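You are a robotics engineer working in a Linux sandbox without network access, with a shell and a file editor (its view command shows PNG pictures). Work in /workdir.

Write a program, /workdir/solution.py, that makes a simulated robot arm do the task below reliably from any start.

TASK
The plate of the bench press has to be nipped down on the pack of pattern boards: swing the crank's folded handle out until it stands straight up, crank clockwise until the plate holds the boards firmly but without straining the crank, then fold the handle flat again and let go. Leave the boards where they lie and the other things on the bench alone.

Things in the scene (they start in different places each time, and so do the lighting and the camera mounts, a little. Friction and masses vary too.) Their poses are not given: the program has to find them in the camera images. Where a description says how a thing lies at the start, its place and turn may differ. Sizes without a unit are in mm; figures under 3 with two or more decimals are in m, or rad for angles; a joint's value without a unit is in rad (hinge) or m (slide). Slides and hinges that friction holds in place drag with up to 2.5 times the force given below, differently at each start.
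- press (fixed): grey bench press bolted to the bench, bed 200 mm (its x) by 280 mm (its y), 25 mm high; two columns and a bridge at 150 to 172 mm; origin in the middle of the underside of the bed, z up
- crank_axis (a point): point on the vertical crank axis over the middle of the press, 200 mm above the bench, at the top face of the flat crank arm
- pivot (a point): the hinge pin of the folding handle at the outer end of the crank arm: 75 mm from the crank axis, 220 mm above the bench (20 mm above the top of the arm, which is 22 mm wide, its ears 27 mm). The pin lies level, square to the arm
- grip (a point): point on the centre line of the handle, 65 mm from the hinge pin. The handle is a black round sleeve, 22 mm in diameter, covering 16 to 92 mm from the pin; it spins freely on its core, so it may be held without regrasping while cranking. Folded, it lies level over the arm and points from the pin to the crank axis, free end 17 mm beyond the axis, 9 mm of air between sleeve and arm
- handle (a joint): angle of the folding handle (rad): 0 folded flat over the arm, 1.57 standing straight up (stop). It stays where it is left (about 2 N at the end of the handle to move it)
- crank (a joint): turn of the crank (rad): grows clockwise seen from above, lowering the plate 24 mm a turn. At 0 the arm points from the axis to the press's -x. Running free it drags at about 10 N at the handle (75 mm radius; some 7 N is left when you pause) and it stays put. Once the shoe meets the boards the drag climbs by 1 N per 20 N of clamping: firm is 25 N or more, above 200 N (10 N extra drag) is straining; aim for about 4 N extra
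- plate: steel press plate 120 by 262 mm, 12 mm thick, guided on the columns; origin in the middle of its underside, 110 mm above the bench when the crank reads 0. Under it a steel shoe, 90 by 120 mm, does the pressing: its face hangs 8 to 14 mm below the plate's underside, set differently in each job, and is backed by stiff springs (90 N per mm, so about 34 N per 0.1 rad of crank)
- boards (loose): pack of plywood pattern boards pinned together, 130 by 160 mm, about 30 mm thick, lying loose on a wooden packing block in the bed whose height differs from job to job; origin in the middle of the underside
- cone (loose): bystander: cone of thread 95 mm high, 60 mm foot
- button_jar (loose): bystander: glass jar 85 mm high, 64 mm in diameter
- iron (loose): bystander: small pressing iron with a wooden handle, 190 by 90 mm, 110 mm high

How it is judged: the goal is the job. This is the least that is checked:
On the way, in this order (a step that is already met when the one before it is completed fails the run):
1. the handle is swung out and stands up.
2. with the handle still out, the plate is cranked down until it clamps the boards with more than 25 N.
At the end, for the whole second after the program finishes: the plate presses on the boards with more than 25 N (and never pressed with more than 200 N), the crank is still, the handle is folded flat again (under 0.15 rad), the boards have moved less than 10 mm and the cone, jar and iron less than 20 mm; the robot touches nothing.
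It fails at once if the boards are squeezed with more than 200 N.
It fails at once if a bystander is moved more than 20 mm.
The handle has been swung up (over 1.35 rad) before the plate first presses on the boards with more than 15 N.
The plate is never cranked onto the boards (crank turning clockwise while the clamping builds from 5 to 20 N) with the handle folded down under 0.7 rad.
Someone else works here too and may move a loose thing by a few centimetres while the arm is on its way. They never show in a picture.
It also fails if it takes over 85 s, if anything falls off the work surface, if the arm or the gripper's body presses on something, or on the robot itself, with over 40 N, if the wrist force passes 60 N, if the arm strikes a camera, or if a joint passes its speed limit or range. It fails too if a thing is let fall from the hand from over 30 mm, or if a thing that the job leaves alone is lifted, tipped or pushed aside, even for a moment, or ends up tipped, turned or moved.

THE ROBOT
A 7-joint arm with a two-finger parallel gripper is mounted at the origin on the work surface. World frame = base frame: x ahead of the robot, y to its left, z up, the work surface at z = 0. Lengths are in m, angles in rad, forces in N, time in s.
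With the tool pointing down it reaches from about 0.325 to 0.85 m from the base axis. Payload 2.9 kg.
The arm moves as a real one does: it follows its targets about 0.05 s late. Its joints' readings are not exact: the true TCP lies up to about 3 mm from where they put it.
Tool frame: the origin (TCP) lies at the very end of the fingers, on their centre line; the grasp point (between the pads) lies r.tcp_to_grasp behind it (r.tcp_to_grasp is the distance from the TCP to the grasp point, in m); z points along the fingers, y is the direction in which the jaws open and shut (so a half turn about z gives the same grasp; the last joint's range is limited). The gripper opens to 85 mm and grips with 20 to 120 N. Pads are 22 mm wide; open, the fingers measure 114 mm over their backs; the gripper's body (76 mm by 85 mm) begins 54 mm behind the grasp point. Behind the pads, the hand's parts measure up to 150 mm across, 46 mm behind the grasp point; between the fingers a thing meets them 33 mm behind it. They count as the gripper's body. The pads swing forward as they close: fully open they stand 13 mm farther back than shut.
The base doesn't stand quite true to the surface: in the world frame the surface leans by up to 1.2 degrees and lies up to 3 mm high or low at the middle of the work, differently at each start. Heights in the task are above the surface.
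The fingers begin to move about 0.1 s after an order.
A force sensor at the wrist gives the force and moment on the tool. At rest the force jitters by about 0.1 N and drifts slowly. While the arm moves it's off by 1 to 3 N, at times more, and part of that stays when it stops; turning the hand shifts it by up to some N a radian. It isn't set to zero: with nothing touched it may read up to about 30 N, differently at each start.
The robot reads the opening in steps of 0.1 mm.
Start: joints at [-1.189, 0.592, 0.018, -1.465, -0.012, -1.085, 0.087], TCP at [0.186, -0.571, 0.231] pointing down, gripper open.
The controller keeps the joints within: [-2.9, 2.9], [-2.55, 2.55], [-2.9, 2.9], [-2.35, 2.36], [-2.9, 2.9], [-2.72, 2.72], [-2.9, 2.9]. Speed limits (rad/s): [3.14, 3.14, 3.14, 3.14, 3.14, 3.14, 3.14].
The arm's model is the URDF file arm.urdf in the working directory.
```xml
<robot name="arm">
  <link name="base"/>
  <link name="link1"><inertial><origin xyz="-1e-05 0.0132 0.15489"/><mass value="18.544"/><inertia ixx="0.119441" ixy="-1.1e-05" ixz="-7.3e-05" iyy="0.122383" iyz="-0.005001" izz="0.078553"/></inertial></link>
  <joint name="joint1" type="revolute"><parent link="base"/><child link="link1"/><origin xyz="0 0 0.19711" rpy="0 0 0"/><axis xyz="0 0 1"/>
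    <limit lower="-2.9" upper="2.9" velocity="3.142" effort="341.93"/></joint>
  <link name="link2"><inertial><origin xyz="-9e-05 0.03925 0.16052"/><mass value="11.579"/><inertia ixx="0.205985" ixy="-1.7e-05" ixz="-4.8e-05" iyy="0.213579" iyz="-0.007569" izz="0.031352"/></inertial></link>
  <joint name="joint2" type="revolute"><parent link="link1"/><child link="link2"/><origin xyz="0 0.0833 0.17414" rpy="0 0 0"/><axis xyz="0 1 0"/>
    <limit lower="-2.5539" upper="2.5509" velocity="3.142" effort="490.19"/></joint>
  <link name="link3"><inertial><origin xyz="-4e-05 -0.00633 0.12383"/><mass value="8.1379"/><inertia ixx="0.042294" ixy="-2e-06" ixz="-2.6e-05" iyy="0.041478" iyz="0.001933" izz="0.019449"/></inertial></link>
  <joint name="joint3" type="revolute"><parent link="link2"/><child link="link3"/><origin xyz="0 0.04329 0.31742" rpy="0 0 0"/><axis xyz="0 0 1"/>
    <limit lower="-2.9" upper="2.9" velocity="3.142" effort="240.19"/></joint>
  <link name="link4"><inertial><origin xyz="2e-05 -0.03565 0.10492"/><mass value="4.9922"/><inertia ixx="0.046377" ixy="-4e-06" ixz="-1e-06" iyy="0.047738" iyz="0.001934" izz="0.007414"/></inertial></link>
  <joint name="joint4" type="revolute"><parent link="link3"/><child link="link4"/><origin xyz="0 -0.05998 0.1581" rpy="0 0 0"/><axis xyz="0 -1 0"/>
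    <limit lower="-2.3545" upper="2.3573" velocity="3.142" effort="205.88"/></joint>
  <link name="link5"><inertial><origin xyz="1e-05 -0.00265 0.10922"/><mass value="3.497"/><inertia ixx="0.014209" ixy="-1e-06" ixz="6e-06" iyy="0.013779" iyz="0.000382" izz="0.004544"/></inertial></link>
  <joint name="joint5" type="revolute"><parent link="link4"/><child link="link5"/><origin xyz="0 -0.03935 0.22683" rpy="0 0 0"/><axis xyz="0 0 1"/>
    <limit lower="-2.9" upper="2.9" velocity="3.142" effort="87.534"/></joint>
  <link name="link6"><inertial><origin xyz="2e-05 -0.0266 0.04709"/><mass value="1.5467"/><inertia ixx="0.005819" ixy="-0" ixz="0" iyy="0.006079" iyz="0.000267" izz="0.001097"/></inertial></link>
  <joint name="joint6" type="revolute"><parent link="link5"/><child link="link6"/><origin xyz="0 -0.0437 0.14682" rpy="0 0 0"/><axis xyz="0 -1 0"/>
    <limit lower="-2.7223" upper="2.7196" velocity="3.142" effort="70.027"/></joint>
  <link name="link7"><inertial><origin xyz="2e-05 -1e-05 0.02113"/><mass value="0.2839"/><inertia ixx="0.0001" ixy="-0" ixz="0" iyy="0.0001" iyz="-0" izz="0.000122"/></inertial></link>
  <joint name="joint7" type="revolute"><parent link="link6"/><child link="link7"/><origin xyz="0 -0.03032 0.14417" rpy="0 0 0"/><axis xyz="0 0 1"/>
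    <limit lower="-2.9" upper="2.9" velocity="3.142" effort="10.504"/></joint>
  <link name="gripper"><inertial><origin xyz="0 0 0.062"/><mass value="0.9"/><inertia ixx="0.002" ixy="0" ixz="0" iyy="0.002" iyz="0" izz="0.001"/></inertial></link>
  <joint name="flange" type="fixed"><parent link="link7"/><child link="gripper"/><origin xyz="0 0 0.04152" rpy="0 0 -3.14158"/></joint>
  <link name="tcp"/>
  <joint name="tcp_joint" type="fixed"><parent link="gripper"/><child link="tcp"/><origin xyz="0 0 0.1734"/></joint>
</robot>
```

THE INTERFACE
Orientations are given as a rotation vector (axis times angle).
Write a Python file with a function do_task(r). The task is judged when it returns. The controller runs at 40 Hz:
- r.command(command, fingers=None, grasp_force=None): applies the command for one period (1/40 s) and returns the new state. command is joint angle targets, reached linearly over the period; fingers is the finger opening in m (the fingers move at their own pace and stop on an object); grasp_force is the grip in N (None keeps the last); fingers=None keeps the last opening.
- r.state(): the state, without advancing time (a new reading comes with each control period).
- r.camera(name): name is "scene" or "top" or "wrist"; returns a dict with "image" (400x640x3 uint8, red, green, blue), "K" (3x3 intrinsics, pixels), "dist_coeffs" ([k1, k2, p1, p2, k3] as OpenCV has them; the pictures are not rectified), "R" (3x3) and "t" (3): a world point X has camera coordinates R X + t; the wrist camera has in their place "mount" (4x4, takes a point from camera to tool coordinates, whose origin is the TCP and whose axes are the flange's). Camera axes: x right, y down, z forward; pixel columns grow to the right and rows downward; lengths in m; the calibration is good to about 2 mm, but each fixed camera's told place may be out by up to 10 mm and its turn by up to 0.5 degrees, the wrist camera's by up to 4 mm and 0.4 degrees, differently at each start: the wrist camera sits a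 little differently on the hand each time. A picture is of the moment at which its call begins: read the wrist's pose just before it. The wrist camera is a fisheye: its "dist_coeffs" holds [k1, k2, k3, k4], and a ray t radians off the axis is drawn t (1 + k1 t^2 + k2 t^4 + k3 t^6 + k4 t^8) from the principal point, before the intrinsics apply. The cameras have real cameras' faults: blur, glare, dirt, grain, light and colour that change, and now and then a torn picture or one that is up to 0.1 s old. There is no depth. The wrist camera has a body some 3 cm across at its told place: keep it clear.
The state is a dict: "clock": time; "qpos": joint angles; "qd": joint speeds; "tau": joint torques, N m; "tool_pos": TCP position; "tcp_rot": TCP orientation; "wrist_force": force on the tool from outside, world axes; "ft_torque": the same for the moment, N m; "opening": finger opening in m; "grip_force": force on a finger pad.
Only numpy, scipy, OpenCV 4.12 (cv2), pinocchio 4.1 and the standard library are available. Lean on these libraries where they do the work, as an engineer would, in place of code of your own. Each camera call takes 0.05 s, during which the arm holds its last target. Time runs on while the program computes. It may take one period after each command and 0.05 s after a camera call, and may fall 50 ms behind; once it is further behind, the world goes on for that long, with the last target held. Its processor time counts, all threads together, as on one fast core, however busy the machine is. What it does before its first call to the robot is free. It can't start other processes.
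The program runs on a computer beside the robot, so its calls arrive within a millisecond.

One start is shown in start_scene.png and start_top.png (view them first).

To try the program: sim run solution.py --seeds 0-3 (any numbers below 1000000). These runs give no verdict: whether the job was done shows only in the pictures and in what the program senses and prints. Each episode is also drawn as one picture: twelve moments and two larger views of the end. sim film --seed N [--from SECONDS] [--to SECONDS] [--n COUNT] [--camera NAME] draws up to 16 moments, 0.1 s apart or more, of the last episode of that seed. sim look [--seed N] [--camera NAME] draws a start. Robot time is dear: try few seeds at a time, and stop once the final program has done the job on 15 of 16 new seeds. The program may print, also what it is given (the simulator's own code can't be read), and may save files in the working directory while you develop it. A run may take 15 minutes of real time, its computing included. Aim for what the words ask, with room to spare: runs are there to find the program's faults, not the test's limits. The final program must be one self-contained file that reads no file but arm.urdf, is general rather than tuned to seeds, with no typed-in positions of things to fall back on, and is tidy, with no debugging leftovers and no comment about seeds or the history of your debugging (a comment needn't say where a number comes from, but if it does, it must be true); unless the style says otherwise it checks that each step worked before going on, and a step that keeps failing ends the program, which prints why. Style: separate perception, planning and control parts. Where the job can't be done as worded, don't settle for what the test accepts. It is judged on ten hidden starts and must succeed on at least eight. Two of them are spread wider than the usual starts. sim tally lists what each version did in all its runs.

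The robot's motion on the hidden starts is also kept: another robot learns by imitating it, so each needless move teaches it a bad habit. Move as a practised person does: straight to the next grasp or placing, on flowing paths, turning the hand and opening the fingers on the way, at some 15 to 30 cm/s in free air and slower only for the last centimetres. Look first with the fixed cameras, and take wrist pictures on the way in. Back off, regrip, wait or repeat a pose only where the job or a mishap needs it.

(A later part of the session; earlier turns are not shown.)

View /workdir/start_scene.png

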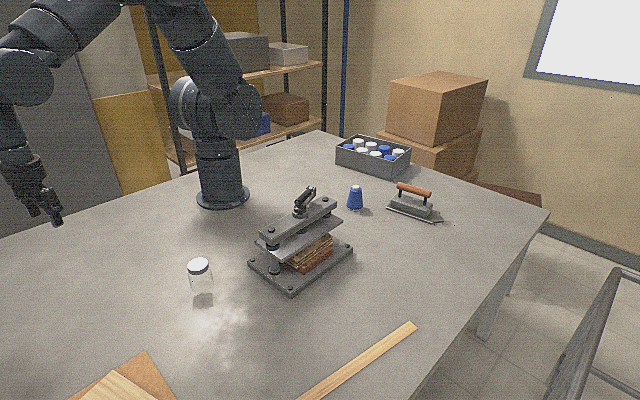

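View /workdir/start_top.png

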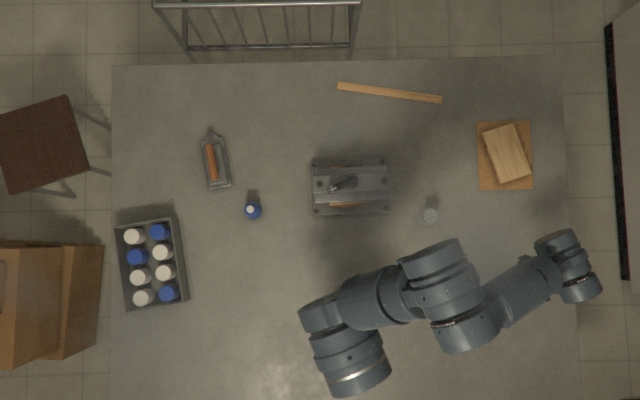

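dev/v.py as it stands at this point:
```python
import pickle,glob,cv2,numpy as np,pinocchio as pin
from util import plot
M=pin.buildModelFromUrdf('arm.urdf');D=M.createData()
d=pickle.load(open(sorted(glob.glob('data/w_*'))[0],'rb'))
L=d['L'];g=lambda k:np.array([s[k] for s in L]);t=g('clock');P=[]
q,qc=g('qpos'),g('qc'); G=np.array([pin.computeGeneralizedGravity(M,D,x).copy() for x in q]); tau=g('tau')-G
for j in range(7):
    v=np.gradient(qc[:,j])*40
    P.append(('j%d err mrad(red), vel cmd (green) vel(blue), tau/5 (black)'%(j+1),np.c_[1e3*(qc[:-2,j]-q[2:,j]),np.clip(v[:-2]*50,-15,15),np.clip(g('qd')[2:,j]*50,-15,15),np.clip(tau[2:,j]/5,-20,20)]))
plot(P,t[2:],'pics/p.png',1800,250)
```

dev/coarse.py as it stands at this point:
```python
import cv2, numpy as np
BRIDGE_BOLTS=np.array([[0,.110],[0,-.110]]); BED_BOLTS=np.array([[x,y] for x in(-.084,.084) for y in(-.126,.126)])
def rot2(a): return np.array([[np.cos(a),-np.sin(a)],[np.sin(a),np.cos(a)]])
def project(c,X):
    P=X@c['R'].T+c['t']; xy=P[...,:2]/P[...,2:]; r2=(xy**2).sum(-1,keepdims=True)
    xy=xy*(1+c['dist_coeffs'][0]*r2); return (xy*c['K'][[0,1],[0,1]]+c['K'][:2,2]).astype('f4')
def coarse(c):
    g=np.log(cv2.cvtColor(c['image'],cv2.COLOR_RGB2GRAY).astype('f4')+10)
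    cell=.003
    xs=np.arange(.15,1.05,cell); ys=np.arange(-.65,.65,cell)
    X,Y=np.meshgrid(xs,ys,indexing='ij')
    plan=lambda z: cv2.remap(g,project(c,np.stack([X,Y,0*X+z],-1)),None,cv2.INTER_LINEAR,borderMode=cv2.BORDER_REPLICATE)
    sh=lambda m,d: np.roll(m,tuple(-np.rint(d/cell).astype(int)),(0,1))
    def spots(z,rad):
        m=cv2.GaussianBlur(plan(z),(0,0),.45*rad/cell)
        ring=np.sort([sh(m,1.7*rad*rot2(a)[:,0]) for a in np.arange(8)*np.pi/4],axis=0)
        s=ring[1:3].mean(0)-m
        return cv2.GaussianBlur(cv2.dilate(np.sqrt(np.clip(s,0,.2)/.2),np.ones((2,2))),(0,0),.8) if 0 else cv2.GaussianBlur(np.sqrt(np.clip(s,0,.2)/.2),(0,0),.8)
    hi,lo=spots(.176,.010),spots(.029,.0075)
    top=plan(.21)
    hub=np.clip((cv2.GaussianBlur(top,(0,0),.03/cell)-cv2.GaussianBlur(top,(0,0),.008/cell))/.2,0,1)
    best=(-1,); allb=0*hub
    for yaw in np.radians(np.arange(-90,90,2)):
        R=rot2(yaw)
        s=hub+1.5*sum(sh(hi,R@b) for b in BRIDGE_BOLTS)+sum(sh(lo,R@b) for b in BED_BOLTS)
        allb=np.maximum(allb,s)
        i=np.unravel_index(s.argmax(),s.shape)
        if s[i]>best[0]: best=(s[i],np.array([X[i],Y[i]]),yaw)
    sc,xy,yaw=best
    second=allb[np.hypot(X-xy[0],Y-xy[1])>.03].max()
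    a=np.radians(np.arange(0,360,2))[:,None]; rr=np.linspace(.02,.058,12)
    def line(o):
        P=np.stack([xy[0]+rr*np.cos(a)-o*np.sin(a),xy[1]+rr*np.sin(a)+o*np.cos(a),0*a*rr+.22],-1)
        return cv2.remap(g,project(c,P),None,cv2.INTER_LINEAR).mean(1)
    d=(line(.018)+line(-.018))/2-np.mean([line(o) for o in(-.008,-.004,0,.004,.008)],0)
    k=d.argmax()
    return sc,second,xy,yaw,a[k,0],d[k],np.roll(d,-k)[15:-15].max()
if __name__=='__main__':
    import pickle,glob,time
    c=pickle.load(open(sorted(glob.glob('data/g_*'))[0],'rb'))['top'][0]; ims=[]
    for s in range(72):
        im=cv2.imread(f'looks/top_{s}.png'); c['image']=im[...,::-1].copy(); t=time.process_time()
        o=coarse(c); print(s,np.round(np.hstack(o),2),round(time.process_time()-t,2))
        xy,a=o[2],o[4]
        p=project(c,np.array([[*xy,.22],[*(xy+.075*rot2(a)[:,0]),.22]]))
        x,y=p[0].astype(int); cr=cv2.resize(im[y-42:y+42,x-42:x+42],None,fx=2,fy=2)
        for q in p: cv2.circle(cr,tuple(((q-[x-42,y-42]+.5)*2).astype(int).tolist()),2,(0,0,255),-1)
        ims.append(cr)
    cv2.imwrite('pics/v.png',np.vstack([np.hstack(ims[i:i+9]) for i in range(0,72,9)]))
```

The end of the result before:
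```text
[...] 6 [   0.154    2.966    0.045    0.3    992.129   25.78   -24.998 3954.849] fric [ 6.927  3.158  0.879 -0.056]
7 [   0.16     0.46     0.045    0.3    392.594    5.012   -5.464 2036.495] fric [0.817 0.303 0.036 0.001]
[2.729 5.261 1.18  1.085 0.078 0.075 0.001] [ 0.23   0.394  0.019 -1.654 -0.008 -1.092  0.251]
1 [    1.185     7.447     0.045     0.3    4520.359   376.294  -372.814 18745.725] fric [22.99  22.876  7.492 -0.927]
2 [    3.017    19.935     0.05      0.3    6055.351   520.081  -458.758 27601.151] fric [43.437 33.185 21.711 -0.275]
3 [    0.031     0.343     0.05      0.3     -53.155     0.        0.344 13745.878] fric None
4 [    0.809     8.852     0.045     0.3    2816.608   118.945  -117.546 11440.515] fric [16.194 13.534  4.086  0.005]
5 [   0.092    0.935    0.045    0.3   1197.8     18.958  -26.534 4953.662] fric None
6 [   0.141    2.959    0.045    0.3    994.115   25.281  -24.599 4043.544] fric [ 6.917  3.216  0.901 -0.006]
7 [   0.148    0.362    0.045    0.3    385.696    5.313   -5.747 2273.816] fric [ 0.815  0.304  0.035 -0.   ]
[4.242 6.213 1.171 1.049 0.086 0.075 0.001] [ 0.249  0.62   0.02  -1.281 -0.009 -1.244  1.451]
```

```bash
cd /workdir; cat > dev/p1.py <<'E'
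"""Nip the bench press down on the boards: raise the handle, crank, fold the handle, let go.

The hand points down throughout. It pinches the free end of the handle, which pivots between the
pads on the way up and down, so that one grasp serves for the whole job.
"""
from collections import deque
from itertools import product

import cv2
import numpy as np
import pinocchio as pin
from scipy.interpolate import BPoly

DT = 1 / 40
UP = np.array([0.0, 0.0, 1.0])

# The press in its own frame (m).
BED_HALF, BED_TOP = (0.100, 0.140), 0.025
PLATE_HALF, PLATE_TOP = (0.060, 0.131), 0.122
BRIDGE_HALF, BRIDGE_TOP = (0.028, 0.132), 0.172
BED_BOLTS = np.array(list(product((-0.084, 0.084), (-0.126, 0.126))))
BED_BOLT_RADIUS, BED_BOLT_TOP = 0.0075, 0.029
BRIDGE_BOLTS = np.array([(0.0, -0.110), (0.0, 0.110)])
BRIDGE_BOLT_RADIUS, BRIDGE_BOLT_TOP = 0.010, 0.177
CRANK_RADIUS, PIN_HEIGHT = 0.075, 0.220
SLEEVE_RADIUS, SLEEVE_START, SLEEVE_END = 0.011, 0.016, 0.092
EARS_HALF = 0.0135

# Entries of a press pose: origin, turn, heading of the crank arm, rise of the plate.
X, Y, Z, TURN, HEADING, PLATE = range(6)


class StepFailed(Exception):
    """A step of the job did not work."""


def direction(angle):
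    """Level unit vector(s) of the given heading."""
    return np.stack([np.cos(angle), np.sin(angle), np.zeros_like(angle)], -1)


def rot_z(angle):
    return pin.exp3(float(angle) * UP)


def wrap(angle):
    return (angle + np.pi) % (2 * np.pi) - np.pi


# ---------------------------------------------------------------------------------------------
# Perception
# ---------------------------------------------------------------------------------------------

class View:
    """A picture with its camera model. A wrist picture needs the robot's state at that moment."""

    def __init__(self, shot, state=None):
        self.K, self.dist, self.state = shot["K"], shot["dist_coeffs"], state
        if state is None:
            self.R, self.eye = shot["R"], -shot["R"].T @ shot["t"]
        else:
            tool = pin.exp3(state["tcp_rot"])
            self.R = (tool @ shot["mount"][:3, :3]).T
            self.eye = state["tool_pos"] + tool @ shot["mount"][:3, 3]
        grey = cv2.cvtColor(shot["image"], cv2.COLOR_RGB2GRAY)
        self.shade = np.log(grey.astype(np.float32) + 10)
        # Edge directions as doubled angles, so that it does not matter which side is darker.
        smooth = cv2.GaussianBlur(self.shade, (0, 0), 0.8)
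        gx = cv2.Scharr(smooth, -1, 1, 0, scale=1 / 32)
        gy = cv2.Scharr(smooth, -1, 0, 1, scale=1 / 32)
        size = cv2.magnitude(gx, gy) + 1e-6
        weight = 1 / (size * (size + 0.03))
        self.edges = cv2.merge([(gx * gx - gy * gy) * weight, 2 * gx * gy * weight])

    def project(self, points):
        local = (points - self.eye) @ self.R.T
        off_axis = np.hypot(local[..., 0], local[..., 1]) + 1e-9
        if self.state is None:
            ray, radial = off_axis / local[..., 2], self.dist[[4, 1, 0]]
        else:
            ray, radial = np.arctan2(off_axis, local[..., 2]), self.dist[::-1]
        scale = ray * np.polyval([*radial, 1], ray ** 2) / off_axis
        return local[..., :2] * scale[..., None] * np.diag(self.K)[:2] + self.K[:2, 2]

    def shade_at(self, points):
        return cv2.remap(self.shade, self.project(points).astype(np.float32), None,
                         cv2.INTER_LINEAR, borderMode=cv2.BORDER_REPLICATE)

    def project_edges(self, points, tangents):
        """Pixels of edge points, and their normals in the picture as doubled angles."""
        pixels = self.project(points)
        along = self.project(points + 1e-4 * tangents) - pixels
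        return pixels, -direction(2 * np.arctan2(along[..., 1], along[..., 0]))[..., :2]

    def behind_hand(self, points):
        tool = pin.exp3(self.state["tcp_rot"])
        eye, rays = (self.eye - self.state["tool_pos"]) @ tool, (points - self.eye) @ tool
        to_finger_plane = (0.014 - eye[0]) / np.minimum(rays[:, :1], -1e-6)
        _, y, z = (eye + to_finger_plane * rays).T
        return (z < 0) & ((np.abs(y) > 0.4 * self.state["opening"]) | (z < -0.05))


def edge_match(edges, pixels, normals):
    """How well each row of projected edge points lies on the picture's edges (at most 1)."""
    seen = cv2.remap(edges, pixels.astype(np.float32), None, cv2.INTER_LINEAR)
    return (seen[..., 0] * normals[..., 0] + seen[..., 1] * normals[..., 1]).mean(-1)


def line_edge(start, end, count):
    """An edge is an array [points, tangents]."""
    points = np.linspace(start, end, count + 2)[1:-1]
    along = np.subtract(end, start)
    return np.array([points, np.tile(along / np.linalg.norm(along), (count, 1))])


def ring_edge(centre, radius, count):
    angles = np.arange(count) * 2 * np.pi / count
    return np.array([centre + radius * direction(angles), direction(angles + np.pi / 2)])


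def rectangle_edge(half, height, count):
    corners = [(x * half[0], y * half[1], height) for x, y in ((1, 1), (1, -1), (-1, -1), (-1, 1))]
    return np.hstack([line_edge(corners[i - 1], corners[i], count) for i in range(4)])


FRAME_EDGES = np.hstack(
    [rectangle_edge(BRIDGE_HALF, BRIDGE_TOP, 16), rectangle_edge(BED_HALF, BED_TOP, 8)]
    + [ring_edge((*bolt, BRIDGE_BOLT_TOP), BRIDGE_BOLT_RADIUS, 24) for bolt in BRIDGE_BOLTS]
    + [ring_edge((*bolt, BED_BOLT_TOP), BED_BOLT_RADIUS, 6) for bolt in BED_BOLTS])
PLATE_EDGES = rectangle_edge(PLATE_HALF, PLATE_TOP, 12)


def handle_edges(origin, headings, eye):
    """Outline of the folded sleeve and the hinge's ears as seen from eye, a row per heading."""
    arm = direction(headings)[:, None]
    hinge = origin + PIN_HEIGHT * UP + CRANK_RADIUS * arm
    sleeve = hinge - np.linspace(SLEEVE_START + 0.002, SLEEVE_END - 0.015, 20)[:, None] * arm
    flank = np.cross(arm, hinge - eye)
    flank *= SLEEVE_RADIUS / np.linalg.norm(flank, axis=-1, keepdims=True)
    across = np.cross(UP, arm)
    ears = hinge + 0.005 * UP + np.linspace(-0.008, 0.008, 4)[:, None] * arm
    collar = hinge - SLEEVE_START * arm + 0.008 * UP + np.linspace(-0.005, 0.005, 4)[:, None] * across
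    lengthwise = np.hstack([sleeve + flank, sleeve - flank,
                            ears + EARS_HALF * across, ears - EARS_HALF * across])
    tangents = [np.broadcast_to(arm, lengthwise.shape), np.broadcast_to(across, collar.shape)]
    return np.array([np.hstack([lengthwise, collar]), np.hstack(tangents)])


def press_edges(pose, eye):
    """Edges of the frame and the plate in the world, followed by those of the handle."""
    body = np.hstack([FRAME_EDGES, PLATE_EDGES]) @ rot_z(pose[TURN]).T
    body[0] += pose[:3]
    body[0, FRAME_EDGES.shape[1]:, 2] += pose[PLATE]
    return np.hstack([body, handle_edges(pose[:3], pose[[HEADING]], eye)[:, 0]])


def in_sight(view, pose, points):
    """Which points are hidden by neither the hand, the plate, the bridge nor the handle."""
    hidden = view.behind_hand(points)
    for turn, middle, half, height in ((pose[TURN], 0, PLATE_HALF, PLATE_TOP + pose[PLATE]),
                                       (pose[TURN], 0, BRIDGE_HALF, BRIDGE_TOP),
                                       (pose[HEADING], 0.034, (0.052, 0.014), PIN_HEIGHT)):
        eye, local = [(p - pose[:3]) @ rot_z(turn) - (middle, 0, height) for p in (view.eye, points)]
        crossing = eye + (local - eye) * eye[2] / (eye[2] - local[:, 2:])
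        hidden |= (local[:, 2] < -0.015) & (np.abs(crossing[:, :2]) < half).all(1)
    return ~hidden


def match_headings(view, origin, headings, blur):
    outline = view.project_edges(*handle_edges(origin, headings, view.eye))
    return edge_match(cv2.GaussianBlur(view.edges, (0, 0), blur), *outline)


def find_press(view):
    """Rough pose from the top view, by the pattern of dark bolts round the dark hub, or None."""
    cell = 0.003
    floor = np.stack(np.meshgrid(np.arange(0.2, 1.0, cell), np.arange(-0.6, 0.6, cell), 0.0,
                                 indexing="ij"), -1)[:, :, 0]

    def blurred(plan, width):
        return cv2.GaussianBlur(plan, (0, 0), width / cell)

    def shifted(plan, offset):
        return np.roll(plan, -np.rint(offset[:2] / cell).astype(int), (0, 1))

    def dark_spots(height, radius):
        plan = blurred(view.shade_at(floor + height * UP), 0.45 * radius)
        ring = np.sort([shifted(plan, 1.7 * radius * d) for d in direction(np.arange(8) * np.pi / 4)], 0)
        return blurred(np.sqrt(np.clip((ring[1:3].mean(0) - plan) / 0.2, 0, 1)), 0.0025)

    bridge = dark_spots(BRIDGE_BOLT_TOP, BRIDGE_BOLT_RADIUS)
    bed = dark_spots(BED_BOLT_TOP, BED_BOLT_RADIUS)
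    plan = view.shade_at(floor + (PIN_HEIGHT - SLEEVE_RADIUS) * UP)
    hub = np.clip((blurred(plan, 0.03) - blurred(plan, 0.008)) / 0.2, 0, 1)
    candidates = []
    for turn in np.radians(np.arange(-90, 90, 2)):
        to_world = rot_z(turn)[:2, :2]
        score = (hub + 1.5 * sum(shifted(bridge, to_world @ bolt) for bolt in BRIDGE_BOLTS)
                 + sum(shifted(bed, to_world @ bolt) for bolt in BED_BOLTS))
        origin = floor.reshape(-1, 3)[score.argmax()]
        points, tangents = FRAME_EDGES[:, None] @ rot_z(turn).T
        outline = edge_match(view.edges, *view.project_edges(points + origin, tangents))[0]
        candidates.append((score.max() / 8 + outline, turn, origin))
    score, turn, origin = max(candidates, key=lambda candidate: candidate[0])
    view.dbg = score  # DBG
    if score < 0.6:
        return None
    return np.array([*origin, turn, find_heading(view, origin), 0.0])


def find_heading(view, origin):
    """Rough heading of the crank arm: a dark bar with sharp sides that ends in a glinting hinge."""
    headings = np.radians(np.arange(0, 360, 2))
    arm, across = direction(headings)[:, None], direction(headings + np.pi / 2)[:, None]

    def patch(centre, radii, offsets):
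        out, aside = np.array(list(product(radii, offsets))).T[..., None]
        return view.shade_at(centre + PIN_HEIGHT * UP + out * arm + aside * across)

    bar, width = np.linspace(0.020, 0.056, 10), np.linspace(-0.008, 0.008, 5)
    scores = []
    for shift in product((-0.002, 0, 0.002), (-0.002, 0, 0.002), (0,)):
        centre = origin + shift
        dark = np.median(patch(centre, bar, (-0.018, 0.018)), 1) - np.median(patch(centre, bar, width), 1)
        glint = patch(centre, CRANK_RADIUS + width, 1.5 * width).std(1)
        scores.append(match_headings(view, centre, headings, 0.3) + 0.5 * dark + 0.5 * glint)
    return headings[np.max(scores, 0).argmax()]


def fit_press(view, pose, search):
    """Fit the press's edges to a wrist view, first searching widely round pose if asked to.

    Returns the pose, and how well the frame and the handle match.
    """
    def linearise():
        points, tangents = press_edges(pose, view.eye)
        seen = in_sight(view, pose, points)
        pixels, normals = view.project_edges(points[seen], tangents[seen])
        moved = np.array([press_edges(pose + step, view.eye)[0, seen] for step in 1e-4 * np.eye(6)])
        slopes = (view.project(moved) - pixels) / 1e-4
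        return [array.astype(np.float32) for array in (pixels, normals, slopes)]

    def best_of(changes):
        moved = pixels + np.tensordot(changes.astype(np.float32), slopes, 1)
        scores = edge_match(edges, moved, normals)
        return changes[scores.argmax()], scores.max()

    if search:
        pixels, normals, slopes = linearise()
        edges = cv2.GaussianBlur(view.edges, (0, 0), 2.0)
        shifts = np.arange(-0.033, 0.034, 0.003)
        grid = np.meshgrid(shifts, shifts, (-0.005, 0.005), (-0.025, 0.025), 0, 0)
        pose = pose + best_of(np.reshape(grid, (6, -1)).T)[0]
    moves = np.array([m for m in product((0, -1, 1), repeat=6) if np.count_nonzero(m) <= 2])
    for blur in (2.0, 1.0, 0.5):
        pixels, normals, slopes = linearise()
        edges = cv2.GaussianBlur(view.edges, (0, 0), blur)
        steps = moves * blur * (0.0004, 0.0004, 0.0008, 0.003, 0.007, 0.001)
        change = np.zeros(6)
        for _ in range(10):
            previous = change
            change, match = best_of(change + steps)
            if np.array_equal(change, previous):
                break
        pose = pose + change
        if blur == 2.0:
            headings = pose[HEADING] + np.radians(np.arange(-180, 180, 2))
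            pose[HEADING] = headings[match_headings(view, pose[:3], headings, 1.0).argmax()]
    return pose, match, match_headings(view, pose[:3], pose[[HEADING]], 0.5)[0]
E
cat > dev/t1.py <<'E'
from p1 import *
import pickle,glob,time
np.set_printoptions(precision=4,suppress=True,linewidth=160)
cv2.setNumThreads(1)
def overlay(c,v,pose,k=2):
    im=cv2.resize((255*(c['image'][...,::-1]/255)**.7).astype('u1'),None,fx=k,fy=k,interpolation=cv2.INTER_CUBIC)
    P=press_edges(pose,v.eye)[0]; P=P[in_sight(v,pose,P)]
    for p in v.project(P): cv2.circle(im,tuple(np.rint((p+.5)*k-.5).astype(int).tolist()),1,(0,255,0),-1)
    return im
if __name__=='__main__':
  ims=[]
  for f in sorted(glob.glob('data/w_*')):
    d=pickle.load(open(f,'rb')); p0=find_press(View(d['top'])); print(p0)
    for _,s,c in d['V']:
        t=time.process_time(); v=View(c,s); o=fit_press(v,p0,True); print(np.hstack(o),round(time.process_time()-t,3)); ims.append(overlay(c,v,o[0])[50:700,320:960])
  ims=[ims[i] for i in (0,1,4,6,7,10)]
  cv2.imwrite('pics/p.png',np.vstack([np.hstack(ims[i:i+3]) for i in range(0,6,3)]))
  c=pickle.load(open(sorted(glob.glob('data/g_*'))[0],'rb'))['top'][0]; ims=[];sc=[]
  for s in range(72):
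        im=cv2.imread(f'looks/top_{s}.png'); c['image']=im[...,::-1].copy(); v=View(c); o=find_press(v); sc.append(v.dbg)
        p=v.project(o[:3]+.22*UP+np.array([[0],[.075]])*direction(o[4]))
        x,y=p[0].astype(int); cr=cv2.resize(im[y-42:y+42,x-42:x+42],None,fx=2,fy=2)
        for q in p: cv2.circle(cr,tuple(((q-[x-42,y-42]+.5)*2).astype(int).tolist()),2,(0,0,255),-1)
        ims.append(cr)
  print(np.sort(sc))
  cv2.imwrite('pics/v.png',np.vstack([np.hstack(ims[i:i+9]) for i in range(0,72,9)]))
E
OMP_NUM_THREADS=1 OPENBLAS_NUM_THREADS=1 python3 dev/t1.py
```

View /workdir/pics/v.png

View /workdir/pics/p.png

```text
[0.575  0.033  0.     0.0349 2.9671 0.    ]
[0.571  0.049  0.0006 0.0249 2.9671 0.0005 0.6025 0.592 ] 0.032
[ 0.5708  0.0482  0.0006  0.0279  2.9391 -0.0025  0.6249  0.5659] 0.037
[ 0.571   0.0478  0.0002  0.0294  2.9636 -0.002   0.6362  0.5144] 0.026
[ 0.5694  0.0496 -0.0006  0.0174  2.9671 -0.008   0.6092  0.6989] 0.022
[ 0.5706  0.0466 -0.0018  0.0264  2.9531 -0.0095  0.6394  0.4744] 0.022
[ 0.571   0.0484 -0.0002  0.0234  2.9671 -0.0085  0.5695  0.499 ] 0.026
[ 0.605   0.042   0.     -0.1047  2.0246  0.    ]
[ 0.5872  0.0426 -0.0014 -0.0977  1.8358 -0.014   0.4918  0.4693] 0.03
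[ 0.5864  0.0416 -0.0066 -0.1042  1.8497 -0.011   0.5992  0.6436] 0.023
[ 0.5864  0.0414 -0.0058 -0.0967  1.8462 -0.0085  0.6607  0.687 ] 0.022
[ 0.588   0.0392 -0.0002 -0.1052  1.9093 -0.0115  0.5428  0.3725] 0.021
[ 0.5924  0.0414 -0.005  -0.1192  1.8357 -0.013   0.576   0.5466] 0.031
[ 0.5864  0.0408 -0.0066 -0.1087  1.8567 -0.0115  0.5377  0.6241] 0.032
[0.9368 1.0027 1.0185 1.0984 1.1212 1.1441 1.1511 1.163  1.2032 1.2121 1.2361 1.2472 1.2805 1.2824 1.2854 1.2862 1.29   1.3026 1.3029 1.3135 1.324  1.3288
 1.3365 1.3365 1.343  1.3528 1.3564 1.3566 1.3596 1.3631 1.3647 1.3685 1.3686 1.369  1.3691 1.3728 1.3806 1.385  1.387  1.3884 1.3884 1.3896 1.3915 1.3922
 1.3924 1.3925 1.3931 1.3937 1.3956 1.3989 1.3998 1.4035 1.4052 1.4082 1.4082 1.4096 1.4119 1.414  1.4185 1.4232 1.4289 1.4291 1.4396 1.4406 1.4412 1.4476
 1.4601 1.4714 1.4717 1.4765 1.477  1.4879]
```

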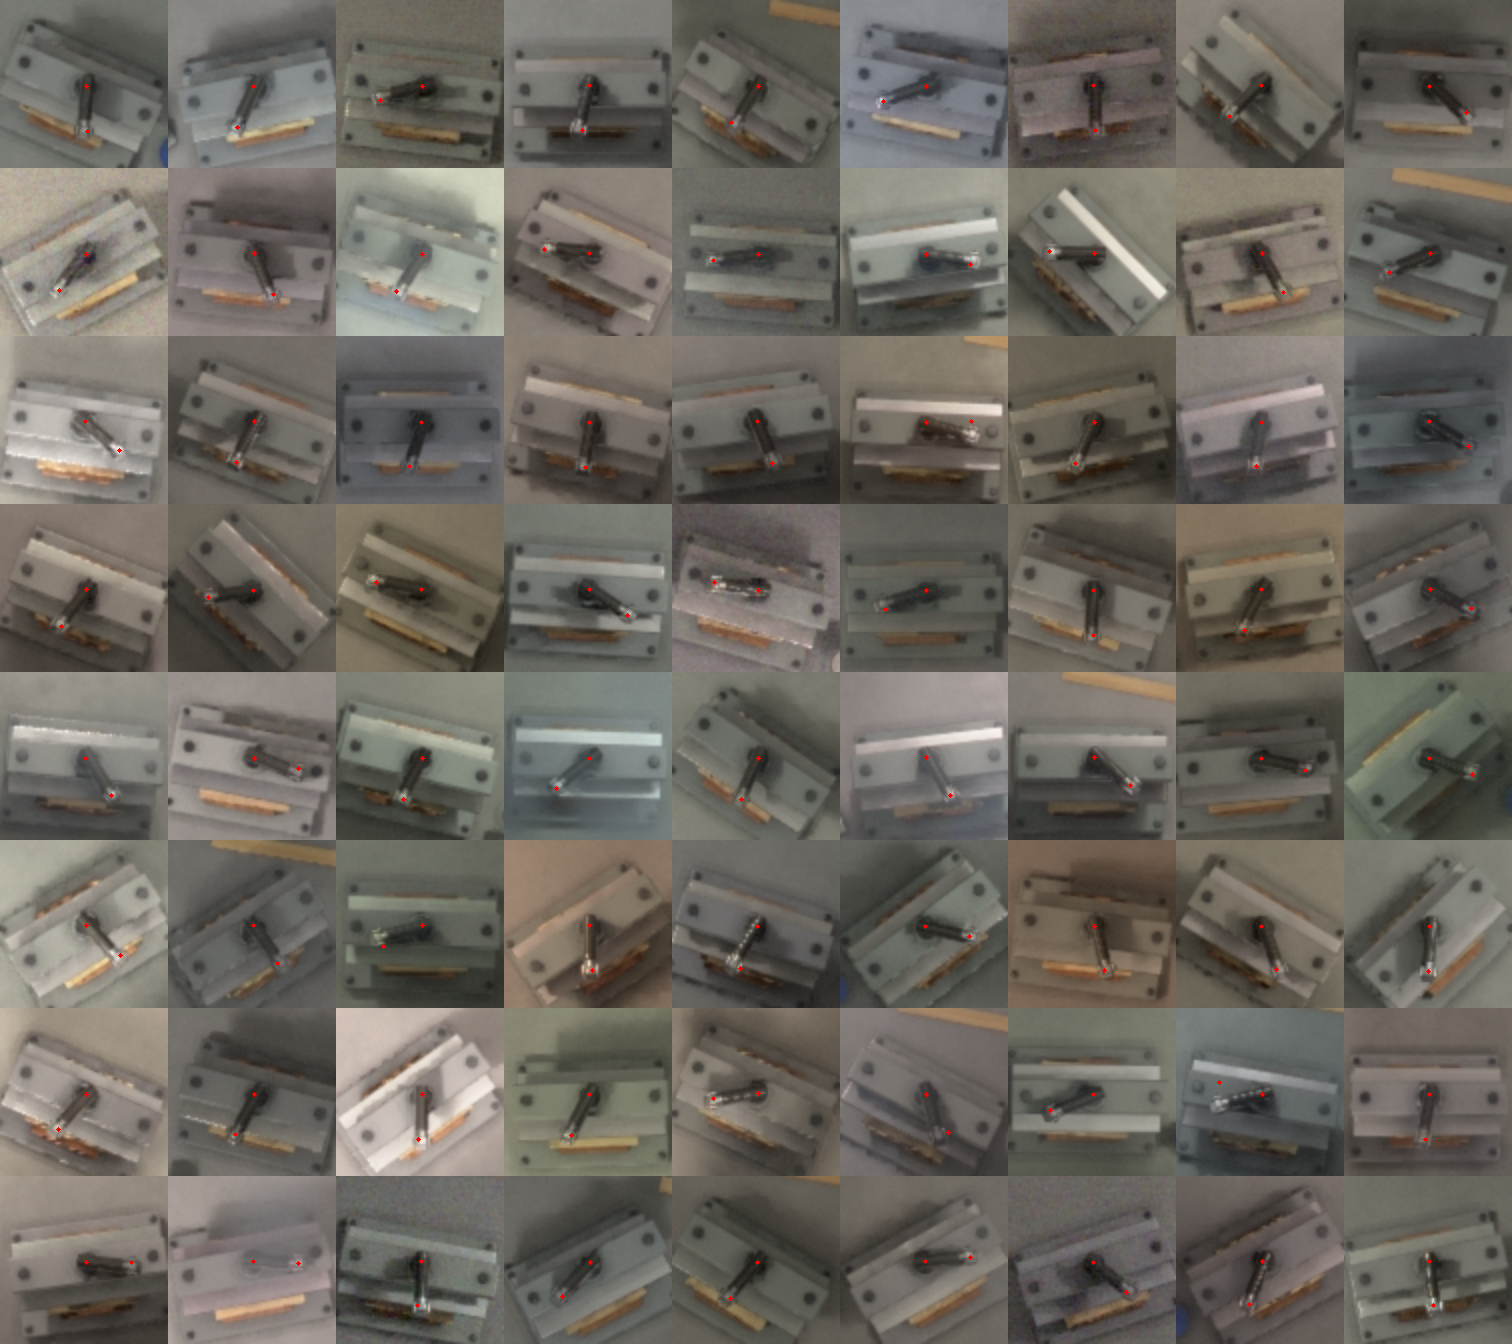

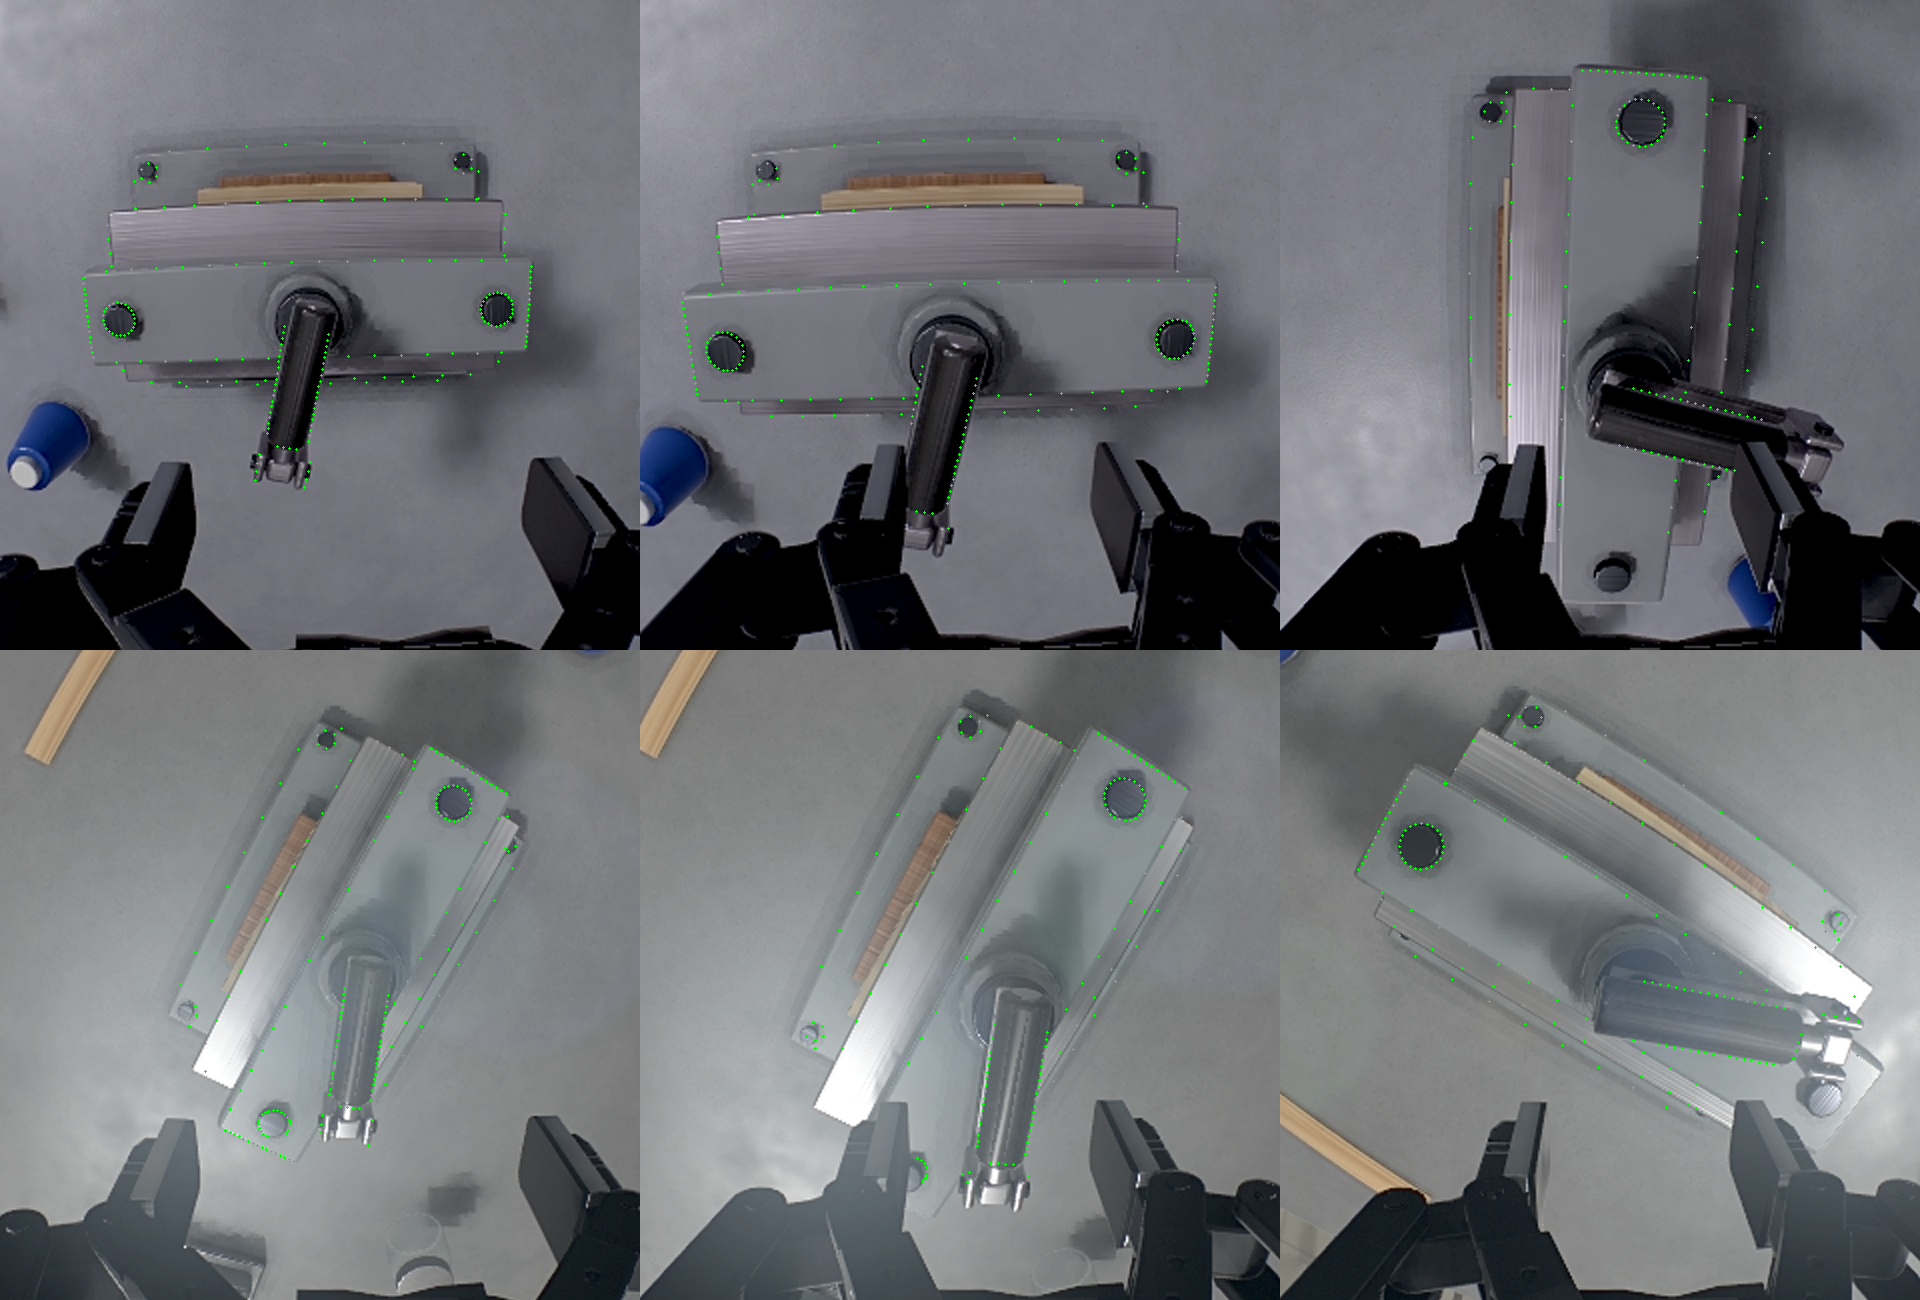

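```bash
cd /workdir; cat > dev/bundle.py <<'E'
import p1
from p1 import *
import pickle,glob
from scipy.optimize import minimize
from scipy.ndimage import map_coordinates
np.set_printoptions(precision=2,suppress=True,linewidth=160)
S=[]
for f in sorted(glob.glob('data/w_*')):
    d=pickle.load(open(f,'rb')); p0=find_press(View(d['top'])); V=[View(c,s) for _,s,c in d['V']]
    fits=[fit_press(v,p0,True)[0] for v in V]; S.append((V,fits,np.median(fits,0)))
names='bx by bz boltY boltZ boltR bedbx bedby bedbz bedbr platez'.split()
d0=np.array([28,132,172,110,177,10,84,126,29,7.5,121])
def model(d,pl):
    d=d/1e3
    return np.hstack([rectangle_edge(d[:2],d[2],16),rectangle_edge(BED_HALF,BED_TOP-.001,8)]+[ring_edge((0,s*d[3],d[4]),d[5],24) for s in(-1,1)]+[ring_edge((a*d[6],b*d[7],d[8]),d[9],6) for a in(-1,1) for b in(-1,1)]+[rectangle_edge(PLATE_HALF,d[10]+pl,12)])
items=[]
for V,fits,m in S:
    pl=-.024*wrap(m[TURN]+np.pi-m[HEADING])/2/np.pi
    for v,p in zip(V,fits): items.append([v,p,pl,in_sight(v,p,press_edges(p,v.eye)[0]),np.zeros(7)])
def score(it,x,mod,E):
    v,p,pl,seen,_=it; o=p[:3]+x[:3]/1e3
    R=pin.exp3(np.r_[x[3:5],0]*.007)@rot_z(p[TURN]+x[5]*.007); b=mod.copy(); b[0]-=.22*UP; b=b@R.T; b[0]+=o+.22*UP
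    e=np.hstack([b,handle_edges(o,p[[HEADING]]+x[6]*.015,v.eye)[:,0]])[:,seen]
    px,n=v.project_edges(*e)
    return -sum((map_coordinates(E[...,k],px.T[::-1],order=3,prefilter=False,output=float)*n[:,k]).mean() for k in(0,1))
d=d0*1.
for blur in (2,1.5,1,1,.5,.5,.5,.5):
    Es=[cv2.GaussianBlur(it[0].edges,(0,0),blur) for it in items]
    for it,E in zip(items,Es):
        mod=model(d,it[2]); it[4]=minimize(lambda x:score(it,x,mod,E),it[4],method='L-BFGS-B',options=dict(eps=1e-3)).x
    r=minimize(lambda d:sum(score(it,it[4],model(d,it[2]),E) for it,E in zip(items,Es)),d,method='L-BFGS-B',options=dict(eps=1e-3,maxiter=15)); d=r.x; print(blur,r.fun/12,d)
for it in items: print(it[1][:3]*1e3+it[4][:3],np.degrees(it[4][3:5]*.007),np.degrees(it[1][4]+it[4][6]*.015))
E
OMP_NUM_THREADS=1 OPENBLAS_NUM_THREADS=1 python3 dev/bundle.py
```

```text
2 -0.45791427800526424 [ 28.39 132.76 171.03 109.97 176.54  11.41  84.59 124.8   31.24   8.75 119.08]
1.5 -0.5070967517818742 [ 28.41 133.13 170.81 110.26 176.17  11.24  85.24 125.29  29.55   8.48 118.94]
1 -0.5587187522254211 [ 28.41 133.46 170.51 110.45 176.1   11.    85.76 126.07  27.6    8.33 118.71]
1 -0.560024924816502 [ 28.4  133.75 170.21 110.74 175.86  10.96  86.03 126.46  26.49   8.31 118.69]
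0.5 -0.6097667268983814 [ 28.31 133.9  170.12 110.97 175.57  10.88  86.41 127.29  24.98   8.19 118.21]
0.5 -0.6110397094475856 [ 28.27 134.08 170.   111.22 175.28  10.88  86.63 127.74  23.71   8.16 118.32]
0.5 -0.6118543774913365 [ 28.28 134.25 169.86 111.42 175.04  10.9   86.74 127.93  23.27   8.17 118.41]
0.5 -0.6124276017672455 [ 28.31 134.42 169.72 111.59 174.85  10.91  86.78 128.02  23.16   8.18 118.53]
[568.8   47.8   -3.57] [ 0.73 -0.55] 168.65090020442705
[568.48  46.47  -2.42] [ 0.94 -0.64] 166.58305975284185
[569.06  46.62  -2.01] [ 0.64 -0.34] 167.43808311302783
[568.86  49.66  -3.27] [-0.6  -0.61] 170.56268895478217
[568.7   46.92  -1.74] [ 0.72 -0.89] 168.68538579346108
[569.95  47.02  -2.92] [ 0.6  -0.63] 168.47781130470125
[586.41  41.61  -5.56] [1.15 0.04] 104.90207693930586
[585.51  40.56  -9.31] [ 0.95 -0.15] 104.9334508403267
[585.89  40.68  -7.08] [0.86 0.01] 105.05552878660772
[586.22  34.72  -3.95] [1.23 0.11] 107.55991959927192
[592.15  41.27  -4.55] [ 0.82 -0.52] 104.95225641395984
[586.27  40.41  -5.5 ] [ 0.87 -0.03] 105.94736750912176
```

```bash
cd /workdir; python3 - <<'E'
s=open('dev/bundle.py').read().split("def score")[0]
s+='''
def resid(x,ret=False):
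    d=d0+x[:11]; out=[]
    for k,(V,fits,m) in enumerate(S):
        y=x[11+13*k:24+13*k]; o=m[:3]+y[:3]/1e3
        R=pin.exp3(np.r_[y[3:5],0]*.007)@rot_z(m[TURN]+y[5]*.007)
        b=model(d,items[6*k][2]); b[0]-=.22*UP; b=b@R.T; b[0]+=o+.22*UP
        for i,v in enumerate(V):
            if not hasattr(v,'R0'): v.R0,v.e0=v.R,v.eye
            w=x[37+2*(6*k+i):][:2]
            v.R=pin.exp3(y[10:13]*.004+np.r_[w,0]*.001)@v.R0; v.eye=v.e0+pin.exp3(v.state['tcp_rot'])@y[7:10]/1e3
            e=np.hstack([b,handle_edges(o,m[[HEADING]]+y[6]*.015,v.eye)[:,0]])[:,items[6*k+i][3]]
            out.append((v,*v.project_edges(*e)))
    return out
x=np.zeros(37+24); sig=np.r_[3,3,1,3,3,2,3,3,1.5,2,1,np.tile([20,20,20,2,2,9,9,2.5,2.5,2.5,1,1,1],2),np.ones(24)]
for rng in (4,3,3,2,2,2,1.5,1.5,1.5,1.5):
    T=[];N=[];W=[]
    for v,px,n2 in resid(x):
        a=np.arctan2(n2[:,1],n2[:,0])/2; n=direction(a)[:,:2]; ss=np.linspace(-rng,rng,41)
        g=lambda o: map_coordinates(cv2.GaussianBlur(v.shade,(0,0),.6),(px[:,None]+n[:,None]*(ss+o)[:,None]).transpose(2,0,1)[::-1],order=3)
        G=np.abs(g(.5)-g(-.5)); k=G.argmax(1); T.append(px+n*ss[k,None]); N.append(n); W.append(G.max(1)/(G.max(1)+.05)*(k>0)*(k<40))
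    T,N,W=map(np.concatenate,(T,N,W))
    from scipy.optimize import least_squares
    r=least_squares(lambda x:np.r_[W*((np.vstack([o[1] for o in resid(x)])-T)*N).sum(1),x/sig*1.],x,loss='soft_l1',f_scale=.5,max_nfev=8); x=r.x
print(dict(zip(names,np.round(d0+x[:11],1).tolist())),np.std(r.fun)); print(x[11:37].reshape(2,-1),x[37:]); print([m[:3]*1e3+x[11+13*k:14+13*k] for k,(_,_,m) in enumerate(S)])
'''
open('dev/bundle2.py','w').write(s)
E
OMP_NUM_THREADS=1 OPENBLAS_NUM_THREADS=1 python3 dev/bundle2.py
```

```text
{'bx': 30.0, 'by': 135.8, 'bz': 168.4, 'boltY': 112.3, 'boltZ': 174.8, 'boltR': 10.3, 'bedbx': 86.0, 'bedby': 127.8, 'bedbz': 28.5, 'bedbr': 7.3, 'platez': 120.3} 0.5174760527701621
[[-2.11 -1.61 -3.52  1.67 -2.21  0.87 -2.52  1.28 -1.22 -0.09  0.67 -1.29  1.67]
 [ 2.32 -3.43 -0.8   2.92 -0.14  0.03  0.43  6.49 -1.1  -0.03  1.89  0.16  0.93]] [-0.   -1.16 -0.22 -0.07 -0.92  1.38  0.24 -0.22  0.03 -0.19  3.47  0.42 -2.88 -1.23 -0.63 -0.81  1.07  0.3  -0.09  0.13  0.15  0.21  3.7   0.49]
[array([568.79,  46.69,  -3.52]), array([589.12,  37.97,  -6.2 ])]
```

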